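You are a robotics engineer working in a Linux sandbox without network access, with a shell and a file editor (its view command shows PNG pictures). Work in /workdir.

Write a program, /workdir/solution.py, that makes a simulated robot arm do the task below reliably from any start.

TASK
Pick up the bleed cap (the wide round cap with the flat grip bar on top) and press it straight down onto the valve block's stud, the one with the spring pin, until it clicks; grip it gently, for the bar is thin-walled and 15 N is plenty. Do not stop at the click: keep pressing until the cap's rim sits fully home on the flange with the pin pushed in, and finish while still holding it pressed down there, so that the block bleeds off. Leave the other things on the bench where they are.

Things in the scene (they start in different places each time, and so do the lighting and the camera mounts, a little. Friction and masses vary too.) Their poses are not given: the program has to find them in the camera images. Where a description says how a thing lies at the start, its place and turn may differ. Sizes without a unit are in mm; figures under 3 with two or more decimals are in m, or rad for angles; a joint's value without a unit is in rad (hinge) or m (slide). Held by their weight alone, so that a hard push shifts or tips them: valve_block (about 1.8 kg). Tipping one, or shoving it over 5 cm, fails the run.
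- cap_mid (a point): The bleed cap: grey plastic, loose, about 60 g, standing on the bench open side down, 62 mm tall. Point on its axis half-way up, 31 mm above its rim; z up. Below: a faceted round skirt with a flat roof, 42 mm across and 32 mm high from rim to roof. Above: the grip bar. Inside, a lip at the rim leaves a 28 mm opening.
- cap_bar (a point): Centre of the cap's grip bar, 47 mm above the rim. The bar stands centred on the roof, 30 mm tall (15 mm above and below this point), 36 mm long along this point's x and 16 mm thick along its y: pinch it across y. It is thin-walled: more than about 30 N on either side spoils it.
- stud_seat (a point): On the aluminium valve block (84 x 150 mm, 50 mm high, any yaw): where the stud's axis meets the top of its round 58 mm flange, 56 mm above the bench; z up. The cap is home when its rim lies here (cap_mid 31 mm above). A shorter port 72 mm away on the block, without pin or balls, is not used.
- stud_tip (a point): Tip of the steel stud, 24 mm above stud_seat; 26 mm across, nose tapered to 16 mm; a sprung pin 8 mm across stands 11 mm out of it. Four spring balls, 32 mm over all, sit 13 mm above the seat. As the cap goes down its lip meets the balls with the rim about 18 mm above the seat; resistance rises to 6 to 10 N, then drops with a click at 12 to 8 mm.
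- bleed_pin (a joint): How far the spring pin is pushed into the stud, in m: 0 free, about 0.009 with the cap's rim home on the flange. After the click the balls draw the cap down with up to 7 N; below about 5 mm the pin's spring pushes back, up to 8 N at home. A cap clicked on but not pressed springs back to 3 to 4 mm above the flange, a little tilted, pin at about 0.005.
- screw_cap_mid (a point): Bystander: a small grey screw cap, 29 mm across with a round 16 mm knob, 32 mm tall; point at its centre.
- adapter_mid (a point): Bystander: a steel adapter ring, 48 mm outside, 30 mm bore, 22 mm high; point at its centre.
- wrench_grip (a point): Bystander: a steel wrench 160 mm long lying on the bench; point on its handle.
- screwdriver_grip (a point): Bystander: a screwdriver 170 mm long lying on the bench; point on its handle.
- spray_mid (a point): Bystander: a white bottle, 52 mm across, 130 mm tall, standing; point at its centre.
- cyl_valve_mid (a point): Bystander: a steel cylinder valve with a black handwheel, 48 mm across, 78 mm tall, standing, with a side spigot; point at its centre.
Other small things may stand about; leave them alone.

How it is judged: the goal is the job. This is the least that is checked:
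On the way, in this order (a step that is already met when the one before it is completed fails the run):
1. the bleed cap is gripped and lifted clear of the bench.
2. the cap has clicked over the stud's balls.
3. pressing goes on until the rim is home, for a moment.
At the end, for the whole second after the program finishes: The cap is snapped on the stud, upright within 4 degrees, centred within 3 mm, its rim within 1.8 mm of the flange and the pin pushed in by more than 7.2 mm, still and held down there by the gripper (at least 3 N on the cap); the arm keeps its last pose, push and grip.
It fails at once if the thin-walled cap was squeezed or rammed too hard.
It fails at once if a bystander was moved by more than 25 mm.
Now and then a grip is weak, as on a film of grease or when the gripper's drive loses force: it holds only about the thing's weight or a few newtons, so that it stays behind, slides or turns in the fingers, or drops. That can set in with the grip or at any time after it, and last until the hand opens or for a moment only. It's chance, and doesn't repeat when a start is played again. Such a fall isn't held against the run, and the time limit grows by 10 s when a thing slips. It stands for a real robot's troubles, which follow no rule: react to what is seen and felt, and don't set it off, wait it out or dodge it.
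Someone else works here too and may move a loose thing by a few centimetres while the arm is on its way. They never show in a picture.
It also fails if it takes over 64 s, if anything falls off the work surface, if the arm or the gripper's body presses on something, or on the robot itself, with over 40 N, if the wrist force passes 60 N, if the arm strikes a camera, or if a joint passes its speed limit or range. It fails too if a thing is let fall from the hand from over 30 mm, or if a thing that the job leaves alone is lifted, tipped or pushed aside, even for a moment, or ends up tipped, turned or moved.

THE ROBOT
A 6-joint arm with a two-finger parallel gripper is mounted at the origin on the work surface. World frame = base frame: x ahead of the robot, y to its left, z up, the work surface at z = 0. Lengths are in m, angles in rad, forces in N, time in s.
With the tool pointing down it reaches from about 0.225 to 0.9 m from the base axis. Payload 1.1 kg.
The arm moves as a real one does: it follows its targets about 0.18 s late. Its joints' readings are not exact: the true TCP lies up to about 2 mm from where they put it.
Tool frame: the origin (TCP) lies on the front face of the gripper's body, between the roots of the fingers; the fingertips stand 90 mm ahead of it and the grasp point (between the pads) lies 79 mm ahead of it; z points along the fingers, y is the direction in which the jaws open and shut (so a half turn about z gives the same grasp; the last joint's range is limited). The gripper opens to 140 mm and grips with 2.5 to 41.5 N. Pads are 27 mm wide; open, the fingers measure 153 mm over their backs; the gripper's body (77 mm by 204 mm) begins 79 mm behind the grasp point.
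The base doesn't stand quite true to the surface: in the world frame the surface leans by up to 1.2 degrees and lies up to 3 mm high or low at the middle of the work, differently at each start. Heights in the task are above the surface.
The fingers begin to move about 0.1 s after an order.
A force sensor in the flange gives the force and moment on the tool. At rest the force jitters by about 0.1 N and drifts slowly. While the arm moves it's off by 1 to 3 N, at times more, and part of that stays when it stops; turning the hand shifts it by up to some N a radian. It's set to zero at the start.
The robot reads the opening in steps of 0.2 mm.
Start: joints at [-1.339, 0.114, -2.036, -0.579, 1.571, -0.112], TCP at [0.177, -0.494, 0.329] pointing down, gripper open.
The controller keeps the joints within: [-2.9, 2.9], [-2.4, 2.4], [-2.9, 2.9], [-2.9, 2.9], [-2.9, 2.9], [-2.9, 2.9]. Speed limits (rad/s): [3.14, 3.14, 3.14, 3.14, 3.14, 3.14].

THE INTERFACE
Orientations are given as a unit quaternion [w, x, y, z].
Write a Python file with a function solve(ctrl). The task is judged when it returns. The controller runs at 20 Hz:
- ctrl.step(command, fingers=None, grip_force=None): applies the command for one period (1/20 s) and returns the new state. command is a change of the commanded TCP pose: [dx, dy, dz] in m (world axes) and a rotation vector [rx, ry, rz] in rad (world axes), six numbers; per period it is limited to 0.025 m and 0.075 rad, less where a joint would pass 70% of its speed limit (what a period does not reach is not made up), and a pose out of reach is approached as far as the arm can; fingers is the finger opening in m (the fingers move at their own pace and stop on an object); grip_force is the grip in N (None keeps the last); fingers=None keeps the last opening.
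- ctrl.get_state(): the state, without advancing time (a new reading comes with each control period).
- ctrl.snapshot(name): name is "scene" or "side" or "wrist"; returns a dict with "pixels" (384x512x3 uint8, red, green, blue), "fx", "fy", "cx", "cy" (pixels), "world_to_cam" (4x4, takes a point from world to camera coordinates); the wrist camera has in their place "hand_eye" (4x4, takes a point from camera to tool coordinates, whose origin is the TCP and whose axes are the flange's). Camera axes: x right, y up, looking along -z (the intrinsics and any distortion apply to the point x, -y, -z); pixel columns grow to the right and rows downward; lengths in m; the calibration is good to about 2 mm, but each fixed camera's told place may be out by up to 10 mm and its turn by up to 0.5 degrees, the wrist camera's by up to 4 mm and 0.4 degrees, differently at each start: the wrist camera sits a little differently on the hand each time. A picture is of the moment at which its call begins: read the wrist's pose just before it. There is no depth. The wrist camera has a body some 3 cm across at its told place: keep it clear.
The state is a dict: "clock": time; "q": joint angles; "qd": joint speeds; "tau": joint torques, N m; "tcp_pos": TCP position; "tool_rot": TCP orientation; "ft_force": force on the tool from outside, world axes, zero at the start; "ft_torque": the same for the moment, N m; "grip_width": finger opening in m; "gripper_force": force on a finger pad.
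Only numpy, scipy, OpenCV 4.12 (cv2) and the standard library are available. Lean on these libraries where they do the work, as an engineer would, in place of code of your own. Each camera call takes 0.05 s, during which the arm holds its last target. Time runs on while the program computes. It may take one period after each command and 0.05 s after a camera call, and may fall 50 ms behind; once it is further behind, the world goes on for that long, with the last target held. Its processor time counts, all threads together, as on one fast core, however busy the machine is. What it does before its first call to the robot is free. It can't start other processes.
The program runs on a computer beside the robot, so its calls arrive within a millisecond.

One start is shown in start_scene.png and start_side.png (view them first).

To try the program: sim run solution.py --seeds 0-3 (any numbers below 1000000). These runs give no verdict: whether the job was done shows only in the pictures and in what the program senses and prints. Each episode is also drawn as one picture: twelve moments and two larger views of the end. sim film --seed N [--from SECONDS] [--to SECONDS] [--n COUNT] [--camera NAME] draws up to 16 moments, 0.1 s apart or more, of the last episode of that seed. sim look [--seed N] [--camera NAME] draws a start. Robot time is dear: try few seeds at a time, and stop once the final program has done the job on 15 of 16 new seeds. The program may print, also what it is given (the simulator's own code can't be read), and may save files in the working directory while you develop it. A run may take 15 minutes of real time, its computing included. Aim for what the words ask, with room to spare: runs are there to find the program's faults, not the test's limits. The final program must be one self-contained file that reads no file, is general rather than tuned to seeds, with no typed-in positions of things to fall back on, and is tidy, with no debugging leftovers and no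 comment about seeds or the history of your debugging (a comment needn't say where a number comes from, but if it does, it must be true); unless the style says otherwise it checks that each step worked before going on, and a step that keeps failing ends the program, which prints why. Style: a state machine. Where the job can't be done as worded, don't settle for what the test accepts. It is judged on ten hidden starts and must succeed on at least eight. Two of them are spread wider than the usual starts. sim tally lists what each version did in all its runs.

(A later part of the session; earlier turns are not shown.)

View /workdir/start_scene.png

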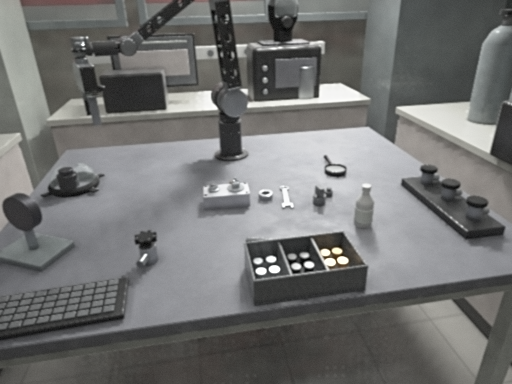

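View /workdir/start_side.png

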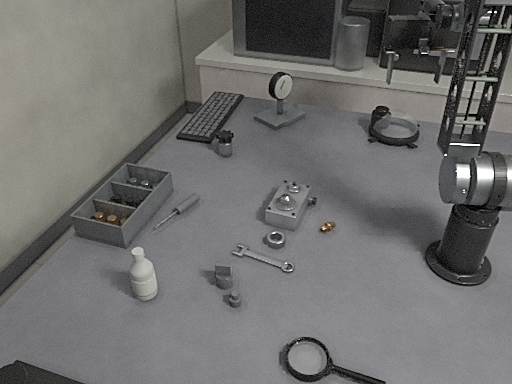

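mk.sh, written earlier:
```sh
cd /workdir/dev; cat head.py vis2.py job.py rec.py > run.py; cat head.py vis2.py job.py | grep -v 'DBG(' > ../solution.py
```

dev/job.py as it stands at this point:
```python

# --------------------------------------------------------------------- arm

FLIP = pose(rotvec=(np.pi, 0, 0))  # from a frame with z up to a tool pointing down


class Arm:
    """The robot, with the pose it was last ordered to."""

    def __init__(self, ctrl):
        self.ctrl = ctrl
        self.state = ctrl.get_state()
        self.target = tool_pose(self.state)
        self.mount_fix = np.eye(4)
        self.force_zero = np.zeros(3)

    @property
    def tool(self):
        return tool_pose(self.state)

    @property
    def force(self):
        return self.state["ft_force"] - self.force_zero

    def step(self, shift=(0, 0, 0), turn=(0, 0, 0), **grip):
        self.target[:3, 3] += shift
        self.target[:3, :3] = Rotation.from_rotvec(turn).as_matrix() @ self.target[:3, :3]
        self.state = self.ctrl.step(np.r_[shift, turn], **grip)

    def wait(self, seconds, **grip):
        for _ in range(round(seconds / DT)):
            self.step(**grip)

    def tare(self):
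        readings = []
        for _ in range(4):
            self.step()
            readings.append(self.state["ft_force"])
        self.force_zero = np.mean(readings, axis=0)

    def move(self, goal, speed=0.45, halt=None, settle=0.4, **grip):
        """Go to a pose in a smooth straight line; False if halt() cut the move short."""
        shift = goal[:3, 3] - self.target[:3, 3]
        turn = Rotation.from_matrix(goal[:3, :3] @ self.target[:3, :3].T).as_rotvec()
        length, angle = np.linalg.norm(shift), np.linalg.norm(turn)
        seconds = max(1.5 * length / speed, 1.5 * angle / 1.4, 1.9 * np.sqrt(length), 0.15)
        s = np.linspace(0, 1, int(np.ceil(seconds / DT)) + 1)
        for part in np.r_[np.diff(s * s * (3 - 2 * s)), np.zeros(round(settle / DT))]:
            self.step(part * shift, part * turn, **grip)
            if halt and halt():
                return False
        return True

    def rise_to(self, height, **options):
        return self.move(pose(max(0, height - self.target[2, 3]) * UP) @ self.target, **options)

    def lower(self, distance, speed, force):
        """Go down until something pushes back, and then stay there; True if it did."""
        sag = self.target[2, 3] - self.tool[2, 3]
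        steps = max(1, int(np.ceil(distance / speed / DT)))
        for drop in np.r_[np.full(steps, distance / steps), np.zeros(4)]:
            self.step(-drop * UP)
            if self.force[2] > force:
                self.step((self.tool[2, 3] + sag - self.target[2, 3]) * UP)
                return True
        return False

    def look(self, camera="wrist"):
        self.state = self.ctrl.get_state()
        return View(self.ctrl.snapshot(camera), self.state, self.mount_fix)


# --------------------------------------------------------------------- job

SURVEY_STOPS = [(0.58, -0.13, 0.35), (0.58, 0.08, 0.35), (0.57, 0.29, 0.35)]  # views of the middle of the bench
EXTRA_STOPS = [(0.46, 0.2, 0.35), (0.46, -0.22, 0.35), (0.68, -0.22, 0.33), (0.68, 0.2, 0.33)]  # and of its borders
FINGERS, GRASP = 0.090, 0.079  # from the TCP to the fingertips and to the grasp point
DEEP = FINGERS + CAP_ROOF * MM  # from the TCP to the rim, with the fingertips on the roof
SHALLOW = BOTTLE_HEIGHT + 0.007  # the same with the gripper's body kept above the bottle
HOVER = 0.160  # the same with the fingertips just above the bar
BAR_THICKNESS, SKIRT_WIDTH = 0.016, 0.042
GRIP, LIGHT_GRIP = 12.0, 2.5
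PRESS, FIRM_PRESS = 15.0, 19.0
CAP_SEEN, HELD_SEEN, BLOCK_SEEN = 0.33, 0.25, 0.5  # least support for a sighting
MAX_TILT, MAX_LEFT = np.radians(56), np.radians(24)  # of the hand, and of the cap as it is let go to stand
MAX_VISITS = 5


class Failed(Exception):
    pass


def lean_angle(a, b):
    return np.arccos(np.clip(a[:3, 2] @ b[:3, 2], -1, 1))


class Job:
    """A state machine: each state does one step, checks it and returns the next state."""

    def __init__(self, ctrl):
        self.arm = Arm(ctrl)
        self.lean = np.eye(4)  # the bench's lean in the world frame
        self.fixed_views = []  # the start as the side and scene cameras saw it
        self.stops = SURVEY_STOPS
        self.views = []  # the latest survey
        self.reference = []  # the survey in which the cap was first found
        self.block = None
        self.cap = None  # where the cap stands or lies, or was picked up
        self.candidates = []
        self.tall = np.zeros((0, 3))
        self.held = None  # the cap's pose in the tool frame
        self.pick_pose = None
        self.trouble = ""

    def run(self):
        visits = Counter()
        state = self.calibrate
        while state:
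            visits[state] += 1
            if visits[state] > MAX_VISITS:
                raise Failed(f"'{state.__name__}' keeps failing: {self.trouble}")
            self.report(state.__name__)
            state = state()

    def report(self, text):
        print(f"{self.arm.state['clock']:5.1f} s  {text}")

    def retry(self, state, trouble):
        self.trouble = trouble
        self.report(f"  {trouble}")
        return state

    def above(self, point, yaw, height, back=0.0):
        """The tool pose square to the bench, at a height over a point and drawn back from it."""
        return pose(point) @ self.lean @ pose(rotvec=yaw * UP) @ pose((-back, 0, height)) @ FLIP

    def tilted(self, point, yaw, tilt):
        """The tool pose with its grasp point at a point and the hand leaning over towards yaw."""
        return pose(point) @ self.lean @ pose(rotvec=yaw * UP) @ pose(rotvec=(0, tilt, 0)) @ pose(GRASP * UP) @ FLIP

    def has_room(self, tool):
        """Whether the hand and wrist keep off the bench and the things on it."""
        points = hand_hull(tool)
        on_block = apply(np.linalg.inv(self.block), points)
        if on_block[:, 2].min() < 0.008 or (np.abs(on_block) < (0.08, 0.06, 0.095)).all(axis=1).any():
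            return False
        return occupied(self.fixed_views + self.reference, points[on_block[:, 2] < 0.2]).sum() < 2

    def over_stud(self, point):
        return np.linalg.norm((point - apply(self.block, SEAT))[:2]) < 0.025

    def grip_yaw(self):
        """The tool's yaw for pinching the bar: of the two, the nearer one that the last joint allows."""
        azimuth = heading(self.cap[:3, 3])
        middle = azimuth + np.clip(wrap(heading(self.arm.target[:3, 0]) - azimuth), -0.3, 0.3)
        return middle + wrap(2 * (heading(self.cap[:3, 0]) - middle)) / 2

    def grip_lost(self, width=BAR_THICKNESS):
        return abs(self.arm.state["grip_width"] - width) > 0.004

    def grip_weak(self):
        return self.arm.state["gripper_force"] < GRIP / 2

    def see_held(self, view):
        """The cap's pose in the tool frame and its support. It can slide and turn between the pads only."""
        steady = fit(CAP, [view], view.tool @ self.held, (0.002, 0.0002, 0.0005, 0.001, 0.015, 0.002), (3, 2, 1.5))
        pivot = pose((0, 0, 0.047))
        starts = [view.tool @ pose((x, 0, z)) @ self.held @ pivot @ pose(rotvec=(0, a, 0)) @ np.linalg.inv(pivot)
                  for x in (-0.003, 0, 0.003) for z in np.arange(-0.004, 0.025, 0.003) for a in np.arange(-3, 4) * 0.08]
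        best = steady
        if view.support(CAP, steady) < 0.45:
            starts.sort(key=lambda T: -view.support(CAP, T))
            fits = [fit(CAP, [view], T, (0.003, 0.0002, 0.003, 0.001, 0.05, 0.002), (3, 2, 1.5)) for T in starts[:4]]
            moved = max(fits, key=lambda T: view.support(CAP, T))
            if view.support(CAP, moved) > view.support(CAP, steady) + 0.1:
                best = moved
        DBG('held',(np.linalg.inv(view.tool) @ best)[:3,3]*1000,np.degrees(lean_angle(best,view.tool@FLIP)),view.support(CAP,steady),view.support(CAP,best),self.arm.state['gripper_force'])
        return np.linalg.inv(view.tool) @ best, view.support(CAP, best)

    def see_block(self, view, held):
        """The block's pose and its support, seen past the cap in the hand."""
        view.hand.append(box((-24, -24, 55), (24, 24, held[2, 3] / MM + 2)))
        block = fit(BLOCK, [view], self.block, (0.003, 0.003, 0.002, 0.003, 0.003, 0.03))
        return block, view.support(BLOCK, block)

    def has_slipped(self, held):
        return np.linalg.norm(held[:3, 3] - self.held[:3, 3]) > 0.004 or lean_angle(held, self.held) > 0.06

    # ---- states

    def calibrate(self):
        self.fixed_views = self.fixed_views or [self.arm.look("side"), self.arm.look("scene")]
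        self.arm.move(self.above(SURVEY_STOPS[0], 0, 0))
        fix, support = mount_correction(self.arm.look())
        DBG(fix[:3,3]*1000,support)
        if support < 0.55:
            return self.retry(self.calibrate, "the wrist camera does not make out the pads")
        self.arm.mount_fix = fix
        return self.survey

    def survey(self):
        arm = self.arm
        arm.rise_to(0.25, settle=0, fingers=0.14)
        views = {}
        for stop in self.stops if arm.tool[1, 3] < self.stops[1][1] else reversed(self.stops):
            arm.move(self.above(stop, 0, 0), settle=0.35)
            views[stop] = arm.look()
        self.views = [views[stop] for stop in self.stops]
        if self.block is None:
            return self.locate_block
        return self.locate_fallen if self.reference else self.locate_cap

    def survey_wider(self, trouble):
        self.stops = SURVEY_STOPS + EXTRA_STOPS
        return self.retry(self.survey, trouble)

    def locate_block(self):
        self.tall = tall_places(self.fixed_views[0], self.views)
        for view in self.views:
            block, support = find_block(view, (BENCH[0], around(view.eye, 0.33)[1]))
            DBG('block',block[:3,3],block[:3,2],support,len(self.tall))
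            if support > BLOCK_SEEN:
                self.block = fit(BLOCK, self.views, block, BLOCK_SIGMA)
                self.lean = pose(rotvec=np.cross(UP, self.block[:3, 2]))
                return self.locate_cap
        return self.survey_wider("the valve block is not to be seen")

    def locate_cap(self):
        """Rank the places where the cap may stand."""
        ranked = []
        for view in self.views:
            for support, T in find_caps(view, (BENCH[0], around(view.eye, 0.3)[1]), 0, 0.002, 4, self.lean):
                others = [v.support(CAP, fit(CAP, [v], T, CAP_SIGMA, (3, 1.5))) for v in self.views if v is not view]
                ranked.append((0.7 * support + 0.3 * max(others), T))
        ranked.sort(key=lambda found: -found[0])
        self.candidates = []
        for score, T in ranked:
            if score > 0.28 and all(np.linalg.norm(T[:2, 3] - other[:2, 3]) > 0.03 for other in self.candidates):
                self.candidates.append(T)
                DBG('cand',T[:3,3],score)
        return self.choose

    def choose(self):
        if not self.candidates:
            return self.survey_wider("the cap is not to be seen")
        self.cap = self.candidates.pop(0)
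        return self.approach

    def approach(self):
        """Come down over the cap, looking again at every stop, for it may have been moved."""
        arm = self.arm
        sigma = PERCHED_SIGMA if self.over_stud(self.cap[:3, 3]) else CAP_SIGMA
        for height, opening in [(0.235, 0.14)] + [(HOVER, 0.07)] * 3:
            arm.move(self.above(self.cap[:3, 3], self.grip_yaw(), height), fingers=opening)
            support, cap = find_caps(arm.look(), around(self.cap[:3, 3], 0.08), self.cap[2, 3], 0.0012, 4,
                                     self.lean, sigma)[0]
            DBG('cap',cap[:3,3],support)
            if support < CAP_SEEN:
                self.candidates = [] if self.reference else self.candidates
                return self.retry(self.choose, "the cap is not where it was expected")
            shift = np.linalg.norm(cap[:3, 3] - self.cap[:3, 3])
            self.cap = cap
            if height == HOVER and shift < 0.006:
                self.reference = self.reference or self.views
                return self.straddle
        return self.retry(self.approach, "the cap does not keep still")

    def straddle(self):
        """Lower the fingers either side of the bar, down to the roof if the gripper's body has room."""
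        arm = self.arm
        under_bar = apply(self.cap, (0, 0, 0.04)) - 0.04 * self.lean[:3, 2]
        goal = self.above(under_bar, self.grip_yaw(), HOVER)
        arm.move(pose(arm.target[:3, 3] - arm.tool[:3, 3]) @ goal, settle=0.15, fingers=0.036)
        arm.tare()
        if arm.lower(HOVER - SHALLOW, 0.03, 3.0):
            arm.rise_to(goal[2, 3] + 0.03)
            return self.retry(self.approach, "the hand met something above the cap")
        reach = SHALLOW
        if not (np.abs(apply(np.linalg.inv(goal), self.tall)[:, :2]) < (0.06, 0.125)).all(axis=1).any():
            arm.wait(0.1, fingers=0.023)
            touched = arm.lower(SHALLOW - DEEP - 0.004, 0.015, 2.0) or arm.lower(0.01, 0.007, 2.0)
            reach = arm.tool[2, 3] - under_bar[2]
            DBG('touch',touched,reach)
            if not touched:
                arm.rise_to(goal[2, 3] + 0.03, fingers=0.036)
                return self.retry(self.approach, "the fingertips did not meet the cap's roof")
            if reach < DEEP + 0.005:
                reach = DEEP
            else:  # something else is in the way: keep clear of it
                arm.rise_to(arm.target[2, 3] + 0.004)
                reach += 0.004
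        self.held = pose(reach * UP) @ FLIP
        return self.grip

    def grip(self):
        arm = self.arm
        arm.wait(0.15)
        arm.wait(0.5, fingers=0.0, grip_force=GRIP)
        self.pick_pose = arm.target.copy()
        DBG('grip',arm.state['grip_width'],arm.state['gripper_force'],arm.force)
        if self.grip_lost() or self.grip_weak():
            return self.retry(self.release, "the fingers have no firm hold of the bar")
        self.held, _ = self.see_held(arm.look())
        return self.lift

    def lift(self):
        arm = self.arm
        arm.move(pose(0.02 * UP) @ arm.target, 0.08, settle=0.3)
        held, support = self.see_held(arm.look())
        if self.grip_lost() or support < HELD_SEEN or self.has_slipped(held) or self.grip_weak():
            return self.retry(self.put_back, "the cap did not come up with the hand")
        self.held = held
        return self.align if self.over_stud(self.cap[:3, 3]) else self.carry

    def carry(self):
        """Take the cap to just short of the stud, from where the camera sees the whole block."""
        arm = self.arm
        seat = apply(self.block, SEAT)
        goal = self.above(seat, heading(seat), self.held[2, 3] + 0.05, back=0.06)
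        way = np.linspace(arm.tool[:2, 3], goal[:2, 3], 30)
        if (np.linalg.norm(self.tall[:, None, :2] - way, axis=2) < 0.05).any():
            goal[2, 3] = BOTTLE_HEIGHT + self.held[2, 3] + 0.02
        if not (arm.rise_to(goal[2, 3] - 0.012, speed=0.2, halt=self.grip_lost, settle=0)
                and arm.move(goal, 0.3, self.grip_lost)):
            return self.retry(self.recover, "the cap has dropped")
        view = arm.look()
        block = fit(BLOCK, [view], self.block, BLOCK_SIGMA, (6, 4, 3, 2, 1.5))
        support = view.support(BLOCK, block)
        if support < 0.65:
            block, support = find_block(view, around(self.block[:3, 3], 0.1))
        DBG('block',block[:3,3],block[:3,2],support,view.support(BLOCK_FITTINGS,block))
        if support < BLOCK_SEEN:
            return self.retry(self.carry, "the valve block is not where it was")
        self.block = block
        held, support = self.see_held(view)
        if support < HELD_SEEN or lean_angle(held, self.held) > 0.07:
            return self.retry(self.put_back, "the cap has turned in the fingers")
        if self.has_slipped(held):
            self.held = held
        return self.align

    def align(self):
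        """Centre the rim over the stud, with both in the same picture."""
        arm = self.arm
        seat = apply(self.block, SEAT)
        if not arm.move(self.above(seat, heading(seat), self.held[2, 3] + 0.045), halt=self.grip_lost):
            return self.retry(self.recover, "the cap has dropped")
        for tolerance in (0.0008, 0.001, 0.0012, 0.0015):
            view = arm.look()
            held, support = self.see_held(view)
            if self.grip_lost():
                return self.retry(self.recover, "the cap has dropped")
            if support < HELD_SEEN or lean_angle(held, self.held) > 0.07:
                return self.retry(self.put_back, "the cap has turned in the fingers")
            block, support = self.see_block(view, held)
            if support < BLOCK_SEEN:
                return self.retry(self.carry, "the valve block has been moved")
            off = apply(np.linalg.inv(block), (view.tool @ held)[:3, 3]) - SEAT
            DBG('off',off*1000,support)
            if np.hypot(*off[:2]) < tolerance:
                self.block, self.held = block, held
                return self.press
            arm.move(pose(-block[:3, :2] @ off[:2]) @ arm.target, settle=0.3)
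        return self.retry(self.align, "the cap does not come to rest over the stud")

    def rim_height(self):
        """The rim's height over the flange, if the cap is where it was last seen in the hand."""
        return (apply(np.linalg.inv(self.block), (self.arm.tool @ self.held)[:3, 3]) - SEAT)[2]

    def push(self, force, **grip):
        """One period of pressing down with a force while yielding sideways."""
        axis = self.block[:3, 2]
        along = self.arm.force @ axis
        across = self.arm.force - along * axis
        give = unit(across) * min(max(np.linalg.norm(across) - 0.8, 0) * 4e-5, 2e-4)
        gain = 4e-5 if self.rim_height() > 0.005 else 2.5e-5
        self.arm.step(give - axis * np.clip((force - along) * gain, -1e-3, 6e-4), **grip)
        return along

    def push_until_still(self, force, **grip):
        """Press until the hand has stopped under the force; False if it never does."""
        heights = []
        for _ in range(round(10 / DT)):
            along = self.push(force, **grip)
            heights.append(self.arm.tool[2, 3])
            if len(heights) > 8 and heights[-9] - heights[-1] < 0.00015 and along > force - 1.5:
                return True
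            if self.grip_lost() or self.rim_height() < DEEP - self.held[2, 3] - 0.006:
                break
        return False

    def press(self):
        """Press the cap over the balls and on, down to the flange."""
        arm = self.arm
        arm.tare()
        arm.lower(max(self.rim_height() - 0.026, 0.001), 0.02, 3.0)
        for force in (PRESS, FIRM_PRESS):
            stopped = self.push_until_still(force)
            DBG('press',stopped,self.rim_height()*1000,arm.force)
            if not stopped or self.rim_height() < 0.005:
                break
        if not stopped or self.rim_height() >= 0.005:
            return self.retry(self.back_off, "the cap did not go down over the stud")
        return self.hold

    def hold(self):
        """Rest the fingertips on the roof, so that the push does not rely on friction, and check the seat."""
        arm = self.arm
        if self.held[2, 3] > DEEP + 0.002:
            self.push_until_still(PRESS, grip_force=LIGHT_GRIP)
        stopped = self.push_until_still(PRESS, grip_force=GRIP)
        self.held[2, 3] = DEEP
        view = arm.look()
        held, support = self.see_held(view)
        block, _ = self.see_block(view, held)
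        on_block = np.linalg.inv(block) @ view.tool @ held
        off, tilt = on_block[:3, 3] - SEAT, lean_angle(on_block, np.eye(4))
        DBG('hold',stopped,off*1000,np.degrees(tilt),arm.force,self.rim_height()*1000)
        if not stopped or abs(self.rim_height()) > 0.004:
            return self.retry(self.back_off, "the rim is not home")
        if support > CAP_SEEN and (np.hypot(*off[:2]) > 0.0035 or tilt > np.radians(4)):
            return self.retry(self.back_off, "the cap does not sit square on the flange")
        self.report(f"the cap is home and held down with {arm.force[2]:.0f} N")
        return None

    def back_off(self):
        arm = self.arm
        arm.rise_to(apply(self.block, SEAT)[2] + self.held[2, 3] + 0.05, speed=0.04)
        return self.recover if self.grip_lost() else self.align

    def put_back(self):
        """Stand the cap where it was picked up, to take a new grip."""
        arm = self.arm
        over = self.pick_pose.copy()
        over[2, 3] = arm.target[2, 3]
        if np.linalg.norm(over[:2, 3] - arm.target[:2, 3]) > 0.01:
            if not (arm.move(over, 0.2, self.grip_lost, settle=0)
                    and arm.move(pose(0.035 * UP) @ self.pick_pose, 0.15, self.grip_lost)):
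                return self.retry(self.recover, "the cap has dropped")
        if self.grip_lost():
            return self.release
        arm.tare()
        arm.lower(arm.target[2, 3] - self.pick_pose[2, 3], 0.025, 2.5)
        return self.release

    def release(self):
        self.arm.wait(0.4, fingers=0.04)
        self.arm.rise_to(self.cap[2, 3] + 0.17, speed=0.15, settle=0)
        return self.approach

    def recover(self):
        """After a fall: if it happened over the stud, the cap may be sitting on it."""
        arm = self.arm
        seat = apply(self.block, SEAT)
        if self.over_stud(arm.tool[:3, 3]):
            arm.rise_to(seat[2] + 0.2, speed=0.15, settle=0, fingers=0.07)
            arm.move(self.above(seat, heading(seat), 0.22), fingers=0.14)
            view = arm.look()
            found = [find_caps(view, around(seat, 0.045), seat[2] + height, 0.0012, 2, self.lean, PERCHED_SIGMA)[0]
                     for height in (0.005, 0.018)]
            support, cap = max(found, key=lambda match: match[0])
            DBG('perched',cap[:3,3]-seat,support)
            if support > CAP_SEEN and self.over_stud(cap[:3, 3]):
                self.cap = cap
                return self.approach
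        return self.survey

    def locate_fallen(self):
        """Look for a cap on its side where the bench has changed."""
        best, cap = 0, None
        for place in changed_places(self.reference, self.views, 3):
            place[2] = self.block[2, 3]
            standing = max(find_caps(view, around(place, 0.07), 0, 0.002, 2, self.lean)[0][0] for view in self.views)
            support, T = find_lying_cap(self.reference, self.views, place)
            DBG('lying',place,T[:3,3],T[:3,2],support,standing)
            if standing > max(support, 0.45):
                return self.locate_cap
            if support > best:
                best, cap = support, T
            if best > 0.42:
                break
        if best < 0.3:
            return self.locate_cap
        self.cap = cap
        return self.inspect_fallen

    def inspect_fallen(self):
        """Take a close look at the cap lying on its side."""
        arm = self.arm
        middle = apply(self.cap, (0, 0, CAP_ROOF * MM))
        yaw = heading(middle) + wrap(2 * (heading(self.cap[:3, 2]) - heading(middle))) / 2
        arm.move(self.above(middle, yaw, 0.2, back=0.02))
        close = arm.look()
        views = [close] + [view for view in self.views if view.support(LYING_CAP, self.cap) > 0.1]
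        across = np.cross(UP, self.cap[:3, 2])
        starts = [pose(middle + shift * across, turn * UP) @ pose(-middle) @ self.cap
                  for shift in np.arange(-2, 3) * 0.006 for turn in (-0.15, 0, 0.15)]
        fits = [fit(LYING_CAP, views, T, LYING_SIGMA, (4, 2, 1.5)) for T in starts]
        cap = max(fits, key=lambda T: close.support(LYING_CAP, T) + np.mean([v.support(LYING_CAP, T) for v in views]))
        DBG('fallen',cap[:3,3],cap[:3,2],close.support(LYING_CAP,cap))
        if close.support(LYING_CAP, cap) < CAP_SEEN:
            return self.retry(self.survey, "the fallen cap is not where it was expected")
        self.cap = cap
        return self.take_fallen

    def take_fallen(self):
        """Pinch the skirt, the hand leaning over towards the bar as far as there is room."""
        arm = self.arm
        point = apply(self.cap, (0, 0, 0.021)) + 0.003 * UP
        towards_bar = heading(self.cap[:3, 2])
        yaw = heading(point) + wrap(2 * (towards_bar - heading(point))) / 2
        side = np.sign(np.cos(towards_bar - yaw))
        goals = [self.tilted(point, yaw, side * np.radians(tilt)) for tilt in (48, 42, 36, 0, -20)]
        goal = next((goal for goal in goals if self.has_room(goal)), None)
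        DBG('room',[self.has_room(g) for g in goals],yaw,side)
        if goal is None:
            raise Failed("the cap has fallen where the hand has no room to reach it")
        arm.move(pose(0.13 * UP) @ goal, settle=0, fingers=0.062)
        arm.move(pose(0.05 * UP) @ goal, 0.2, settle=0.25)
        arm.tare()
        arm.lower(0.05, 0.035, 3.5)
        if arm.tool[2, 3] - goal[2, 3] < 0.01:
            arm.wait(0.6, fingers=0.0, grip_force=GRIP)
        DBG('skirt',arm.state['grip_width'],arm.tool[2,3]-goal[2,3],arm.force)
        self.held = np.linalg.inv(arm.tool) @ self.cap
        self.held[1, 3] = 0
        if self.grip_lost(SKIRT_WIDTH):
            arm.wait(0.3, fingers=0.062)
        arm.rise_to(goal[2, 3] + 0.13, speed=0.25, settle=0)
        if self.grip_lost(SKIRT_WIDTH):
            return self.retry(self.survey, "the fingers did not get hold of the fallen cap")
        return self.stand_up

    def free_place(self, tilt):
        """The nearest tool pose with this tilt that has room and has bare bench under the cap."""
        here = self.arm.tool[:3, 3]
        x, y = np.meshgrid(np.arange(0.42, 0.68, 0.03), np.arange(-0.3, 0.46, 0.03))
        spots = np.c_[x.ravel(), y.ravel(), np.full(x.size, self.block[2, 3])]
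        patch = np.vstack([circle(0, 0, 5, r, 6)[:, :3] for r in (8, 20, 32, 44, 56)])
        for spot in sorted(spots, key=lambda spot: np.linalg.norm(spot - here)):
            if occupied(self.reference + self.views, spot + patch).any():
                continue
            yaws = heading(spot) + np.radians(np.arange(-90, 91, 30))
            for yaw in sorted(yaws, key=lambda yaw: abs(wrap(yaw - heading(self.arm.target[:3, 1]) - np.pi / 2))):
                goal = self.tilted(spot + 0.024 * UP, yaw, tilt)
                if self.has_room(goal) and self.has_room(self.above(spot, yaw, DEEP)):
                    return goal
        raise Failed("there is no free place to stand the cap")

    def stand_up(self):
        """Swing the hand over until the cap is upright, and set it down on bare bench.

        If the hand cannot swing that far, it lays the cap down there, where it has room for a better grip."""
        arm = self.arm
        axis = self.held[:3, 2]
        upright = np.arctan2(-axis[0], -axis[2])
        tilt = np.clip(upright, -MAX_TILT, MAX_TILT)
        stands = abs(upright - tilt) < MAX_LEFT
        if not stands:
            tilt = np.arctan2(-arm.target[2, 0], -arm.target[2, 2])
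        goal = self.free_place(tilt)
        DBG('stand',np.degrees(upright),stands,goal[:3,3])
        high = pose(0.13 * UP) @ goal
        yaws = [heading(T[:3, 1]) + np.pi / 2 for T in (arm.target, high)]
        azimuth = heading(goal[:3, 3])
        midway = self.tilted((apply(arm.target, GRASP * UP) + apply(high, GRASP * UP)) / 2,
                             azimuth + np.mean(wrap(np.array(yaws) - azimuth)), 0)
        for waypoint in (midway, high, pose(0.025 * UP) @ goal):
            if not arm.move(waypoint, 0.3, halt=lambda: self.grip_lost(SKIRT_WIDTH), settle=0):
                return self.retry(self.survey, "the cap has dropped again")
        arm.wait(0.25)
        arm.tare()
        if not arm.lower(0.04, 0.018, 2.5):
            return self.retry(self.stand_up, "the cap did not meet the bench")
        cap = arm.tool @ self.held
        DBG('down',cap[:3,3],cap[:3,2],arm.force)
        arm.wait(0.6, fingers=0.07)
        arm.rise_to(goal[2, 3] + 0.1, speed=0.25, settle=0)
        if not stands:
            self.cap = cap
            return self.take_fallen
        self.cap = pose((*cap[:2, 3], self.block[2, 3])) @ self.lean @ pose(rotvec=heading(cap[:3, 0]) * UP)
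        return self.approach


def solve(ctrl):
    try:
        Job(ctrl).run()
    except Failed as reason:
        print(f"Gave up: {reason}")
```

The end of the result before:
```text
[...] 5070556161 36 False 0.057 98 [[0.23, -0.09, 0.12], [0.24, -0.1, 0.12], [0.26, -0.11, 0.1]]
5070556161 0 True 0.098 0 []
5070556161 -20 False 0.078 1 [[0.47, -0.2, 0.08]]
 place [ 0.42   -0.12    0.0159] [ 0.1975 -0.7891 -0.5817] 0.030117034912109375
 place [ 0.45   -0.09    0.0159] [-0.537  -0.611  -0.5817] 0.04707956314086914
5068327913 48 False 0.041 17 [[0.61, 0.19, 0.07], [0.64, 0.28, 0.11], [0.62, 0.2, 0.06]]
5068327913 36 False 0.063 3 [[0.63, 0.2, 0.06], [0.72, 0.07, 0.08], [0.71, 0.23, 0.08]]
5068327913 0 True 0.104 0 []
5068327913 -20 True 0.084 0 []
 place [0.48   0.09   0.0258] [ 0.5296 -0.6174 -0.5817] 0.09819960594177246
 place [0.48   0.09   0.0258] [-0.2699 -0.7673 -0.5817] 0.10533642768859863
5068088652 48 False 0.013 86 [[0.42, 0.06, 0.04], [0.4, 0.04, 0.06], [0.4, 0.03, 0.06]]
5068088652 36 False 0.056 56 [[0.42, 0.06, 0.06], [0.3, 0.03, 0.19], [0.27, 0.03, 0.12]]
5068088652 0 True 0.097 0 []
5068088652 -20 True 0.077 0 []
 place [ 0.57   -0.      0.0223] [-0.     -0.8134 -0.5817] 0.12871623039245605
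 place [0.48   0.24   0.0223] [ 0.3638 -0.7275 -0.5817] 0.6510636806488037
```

```bash
cd /workdir/dev; python3 - <<'E'
s=open('job.py').read()
s=s.replace('''        return occupied(self.fixed_views + self.reference, points[on_block[:, 2] < 0.2]).sum() < 2''','''        off_block = (np.abs(on_block[:, :2]) > (0.1, 0.07)).any(axis=1)
        return occupied(self.fixed_views + self.views, points[off_block & (on_block[:, 2] < 0.2)]).sum() < 2''')
a=s.index("    def grip_yaw");b=s.index("    def grip_lost")
s=s[:a]+'''    def yaw_along(self, point, direction):
        """The tool's yaw with its x along a line: of the two, the nearer one that the last joint allows."""
        middle = heading(point) + np.clip(wrap(yaw_of(self.arm.target) - heading(point)), -0.3, 0.3)
        return middle + wrap(2 * (heading(direction) - middle)) / 2

    def grip_yaw(self):
        return self.yaw_along(self.cap[:3, 3], self.cap[:3, 0])

'''+s[b:]
s=s.replace("class Job:",'''def yaw_of(tool):
    return heading(tool[:3, 1]) + np.pi / 2


class Job:''')
s=s.replace("yaw = heading(middle) + wrap(2 * (heading(self.cap[:3, 2]) - heading(middle))) / 2\n        arm.move(self.above(middle, yaw, 0.2, back=0.02))","arm.move(self.above(middle, self.yaw_along(middle, self.cap[:3, 2]), 0.2, back=0.02))")
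s=s.replace('''        towards_bar = heading(self.cap[:3, 2])
        yaw = heading(point) + wrap(2 * (towards_bar - heading(point))) / 2
        side = np.sign(np.cos(towards_bar - yaw))
        goals = [self.tilted(point, yaw, side * np.radians(tilt)) for tilt in (48, 42, 36, 0, -20)]''','''        yaw = self.yaw_along(point, self.cap[:3, 2])
        side = np.sign(np.cos(heading(self.cap[:3, 2]) - yaw))
        goals = [self.tilted(point, yaw, side * np.radians(tilt)) for tilt in (PICK_TILT, 38, 31, 22, 14, 0, -20)]''')
s=s.replace("MAX_TILT, MAX_LEFT = np.radians(56), np.radians(24)  # of the hand, and of the cap as it is let go to stand\n","PICK_TILT, PLACE_TILT = 46, 58  # degrees that the hand may lean when righting a fallen cap\nTIP_BACK = 26  # degrees from which the cap drops back onto its rim\n")
s=s.replace("(0, 0, 0.021)) + 0.003 * UP","(0, 0, 0.023)) + 0.003 * UP")
s=s.replace('''    def free_place(self, tilt):
        """The nearest tool pose with this tilt that has room and has bare bench under the cap."""''','''    def free_place(self, tilts):
        """The nearest tool pose, with the first of the tilts, over bare bench and with room for them all."""''')
s=s.replace('''wrap(yaw - heading(self.arm.target[:3, 1]) - np.pi / 2))):
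                goal = self.tilted(spot + 0.024 * UP, yaw, tilt)
                if self.has_room(goal) and self.has_room(self.above(spot, yaw, DEEP)):
                    return goal''','''wrap(yaw - yaw_of(self.arm.target)))):
                goals = [self.tilted(spot + 0.026 * UP, yaw, tilt) for tilt in tilts]
                if all(self.has_room(goal) for goal in goals):
                    return goals[0]''')
s=s.replace('''        tilt = np.clip(upright, -MAX_TILT, MAX_TILT)
        stands = abs(upright - tilt) < MAX_LEFT
        if not stands:
            tilt = np.arctan2(-arm.target[2, 0], -arm.target[2, 2])
        goal = self.free_place(tilt)
''','''        stands = abs(upright) < np.radians(PLACE_TILT + TIP_BACK)
        if stands:
            tilts = np.sign(upright) * min(abs(upright), np.radians(PLACE_TILT)), 0
        else:
            tilts = np.arctan2(-arm.target[2, 0], -arm.target[2, 2]), -np.sign(upright) * np.radians(PICK_TILT)
        goal = self.free_place(tilts)
''').replace("[heading(T[:3, 1]) + np.pi / 2 for T in (arm.target, high)]","[yaw_of(arm.target), yaw_of(high)]")
s=s.replace("arm.rise_to(goal[2, 3] + 0.1, speed=0.25, settle=0)\n        if not","arm.rise_to(goal[2, 3] + 0.12, speed=0.25, settle=0)\n        if not")
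open('job.py','w').write(s)
E
sh mk.sh; cat run.py inj1.py > run2.py; cd ..; sim run dev/run2.py --seeds 14-17 | grep -v -e printed -e '\. held'
```

```text
seed 14: ran (45.39 s, 7.49 s of it while the program computed)
  peaks (forces smoothed over 0.04 s; joint_speed as a share of its limit): {'wrist_N': 16.03, 'joint_speed': 0.5}
      0.0 s  calibrate
            . [1.0939 0.2966 1.8263] 0.8397
      2.4 s  survey
      5.7 s  locate_block
            . block [ 0.663  -0.1292  0.0017] [-0.0061  0.005   1.    ] 0.7876 237
      5.7 s  locate_cap
            . cand [ 0.5803  0.2458 -0.0003] 0.5821
      5.7 s  choose
      5.7 s  approach
            . cap [ 0.5785  0.246  -0.0006] 0.5748
            . cap [ 0.5782  0.2458 -0.0015] 0.5575
     11.4 s  straddle
            . touch True 0.123
     14.7 s  grip
            . grip 0.0159 13.2756 [ 1.0113 -0.0727  4.3697]
     15.3 s  lift
     16.1 s  carry
    drop at step 28
     17.9 s    the cap has dropped
     17.9 s  recover
     17.9 s  survey
     21.9 s  locate_fallen
            . lying [0.592  0.24   0.0021] [0.6168 0.207  0.0241] [-0.96    0.2689 -0.0779] 0.0431 0.0445
            . lying [0.598  0.087  0.0021] [0.5921 0.1082 0.0334] [-0.4469 -0.7866 -0.4261] 0.212 0.6018
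     21.9 s  locate_cap
            . cand [ 0.5832  0.0924 -0.0007] 0.5967
     21.9 s  choose
     21.9 s  approach
            . cap [0.5847 0.0916 0.001 ] 0.6281
            . cap [0.5844 0.0915 0.0008] 0.7108
     28.6 s  straddle
            . touch True 0.122
     32.1 s  grip
            . grip 0.0159 13.5686 [1.0195 0.8267 4.4238]
     32.7 s  lift
     33.5 s  carry
            . block [ 0.663  -0.1294  0.0009] [-0.0279  0.01    0.9996] 0.8042 0.7026
     35.5 s  align
            . off [ 1.6817  0.3138 45.385 ] 0.85
            . off [ 0.0127  0.3752 44.1766] 0.8458
     36.9 s  press
            . press True 1.8953 [-4.9124  1.6851 14.2995]
     43.1 s  hold
            . hold True [1.4813 1.6993 3.5046] 0.6722 [-1.472   0.5858 13.5563] 1.9646
     44.0 s  the cap is home and held down with 14 N
    LOG /workdir/dev/log/5260327650.pkl
seed 15: ran (27.0 s, 4.3 s of it while the program computed)
  peaks (forces smoothed over 0.04 s; joint_speed as a share of its limit): {'wrist_N': 5.51, 'joint_speed': 0.53}
      0.0 s  calibrate
            . [-1.2451  4.8384  3.7389] 0.8481
      2.4 s  survey
      5.7 s  locate_block
            . block [ 0.5107 -0.2107 -0.008 ] [-0.0078 -0.0113  0.9999] 0.8072 80
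      5.7 s  locate_cap
            . cand [0.5523 0.1763 0.0025] 0.4797
      5.7 s  choose
      5.7 s  approach
            . cap [0.5537 0.1742 0.0011] 0.5139
            . cap [0.5536 0.1741 0.0001] 0.4934
     10.8 s  straddle
            . touch True 0.1224
     14.2 s  grip
            . grip 0.0159 14.7887 [0.7508 1.1493 4.6958]
     14.8 s  lift
     15.6 s  carry
    drop at step 42
     18.1 s    the cap has dropped
     18.1 s  recover
     18.1 s  survey
     22.2 s  locate_fallen
            . lying [ 0.397  -0.159  -0.0093] [ 0.3875 -0.1323  0.0229] [-0.511  -0.7596 -0.4023] 0.598 0.1742
     22.2 s  inspect_fallen
            . fallen [ 0.3919 -0.1359  0.0237] [-0.5132 -0.7563 -0.4057] 0.6803
     25.2 s  take_fallen
            . room [False, False, False, False, False, np.False_, False] 0.9746 -1.0
    Gave up: the cap has fallen where the hand has no room to reach it
    LOG /workdir/dev/log/5242611237.pkl
seed 16: ran (27.06 s, 5.01 s of it while the program computed)
  peaks (forces smoothed over 0.04 s; joint_speed as a share of its limit): {'wrist_N': 6.09, 'joint_speed': 0.32}; upsets: ['cap was moved 20 mm at 3.9 s']
      0.0 s  calibrate
            . [1.4453 1.8386 3.3874] 0.8596
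      2.4 s  survey
      5.7 s  locate_block
            . block [ 0.474  -0.0632  0.0019] [-0.0064  0.0035  1.    ] 0.7495 38
      5.7 s  locate_cap
            . cand [0.5729 0.0984 0.0017] 0.637
      5.7 s  choose
      5.7 s  approach
            . cap [0.5745 0.0979 0.0023] 0.676
            . cap [0.5742 0.098  0.0017] 0.688
     10.8 s  straddle
            . touch True 0.1229
     14.2 s  grip
            . grip 0.0159 15.9221 [ 0.7374 -0.1033  5.4134]
     14.8 s  lift
     15.6 s  carry
    drop at step 33
            . block [ 0.4739 -0.0645  0.0021] [-0.0097  0.0172  0.9998] 0.8177 0.6643
     17.6 s    the cap has turned in the fingers
     17.6 s  put_back
     17.8 s    the cap has dropped
     17.8 s  recover
     17.8 s  survey
     22.0 s  locate_fallen
            . lying [ 0.376  -0.057   0.0021] [ 0.3768 -0.0588  0.0344] [-0.7915  0.4682 -0.3929] 0.7704 0.1182
     22.0 s  inspect_fallen
            . fallen [ 0.3778 -0.0595  0.035 ] [-0.7903  0.4696 -0.3936] 0.6859
     24.9 s  take_fallen
            . room [np.False_, np.False_, np.False_, np.False_, np.False_, np.False_, False] -0.5362 -1.0
    Gave up: the cap has fallen where the hand has no room to reach it
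    LOG /workdir/dev/log/5243561407.pkl
seed 17: ran (47.82 s, 7.92 s of it while the program computed)
  peaks (forces smoothed over 0.04 s; joint_speed as a share of its limit): {'wrist_N': 14.95, 'joint_speed': 0.43}
      0.0 s  calibrate
            . [-2.8961  1.9432  3.5578] 0.8243
      2.4 s  survey
      5.7 s  locate_block
            . block [ 0.6238 -0.1673 -0.0018] [ 0.003  -0.0091  1.    ] 0.8259 813
      5.7 s  locate_cap
            . cand [0.5663 0.3371 0.0035] 0.5578
      5.7 s  choose
      5.7 s  approach
            . cap [0.5644 0.3356 0.0049] 0.6275
            . cap [0.5643 0.3359 0.0061] 0.4918
     11.8 s  straddle
     13.6 s  grip
            . grip 0.0159 11.9878 [-0.3513 -0.1742  1.1966]
     14.2 s  lift
     14.9 s  carry
    drop at step 14
     16.1 s    the cap has dropped
     16.1 s  recover
     16.1 s  survey
     20.9 s  locate_fallen
            . lying [ 0.691  -0.402  -0.0018] [ 0.6757 -0.3383  0.0213] [-0.0058 -0.99   -0.141 ] 0.0589 0.1228
            . lying [ 0.628  -0.204  -0.0018] [ 0.6184 -0.1916  0.028 ] [ 0.229   0.8959 -0.3806] 0.0338 0.1854
            . lying [ 0.337  -0.018  -0.0018] [0.3538 0.036  0.0224] [ 0.9993 -0.019  -0.0322] 0.0581 0.2824
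     20.9 s  locate_cap
            . cand [0.5668 0.3355 0.0045] 0.6074
     20.9 s  choose
     20.9 s  approach
            . cap [0.5647 0.3349 0.0055] 0.6358
            . cap [0.5647 0.335  0.0061] 0.501
     28.9 s  straddle
     30.6 s  grip
            . grip 0.0159 11.9841 [-0.3812 -0.2416  1.0708]
     31.3 s  lift
     32.0 s  carry
            . block [ 0.6229 -0.1671 -0.0026] [ 0.0111 -0.0142  0.9998] 0.8061 0.6358
     35.3 s  align
            . off [ 1.1149  1.0096 46.0043] 0.8488
            . off [-0.2948  0.4643 45.3872] 0.8583
     36.8 s  press
            . press True 1.862 [-4.7788  1.4713 14.433 ]
     42.6 s  hold
            . hold True [-0.1677  2.8366  3.3162] 1.0235 [-1.1054 -0.3134 13.5387] 3.2493
     46.5 s  the cap is home and held down with 14 N
    LOG /workdir/dev/log/5261507979.pkl
seed 14 drawn, picture: /workdir/pics/film_32_14.png
seed 15 drawn, picture: /workdir/pics/film_32_15.png
seed 16 drawn, picture: /workdir/pics/film_32_16.png
seed 17 drawn, picture: /workdir/pics/film_32_17.png
4 run
```

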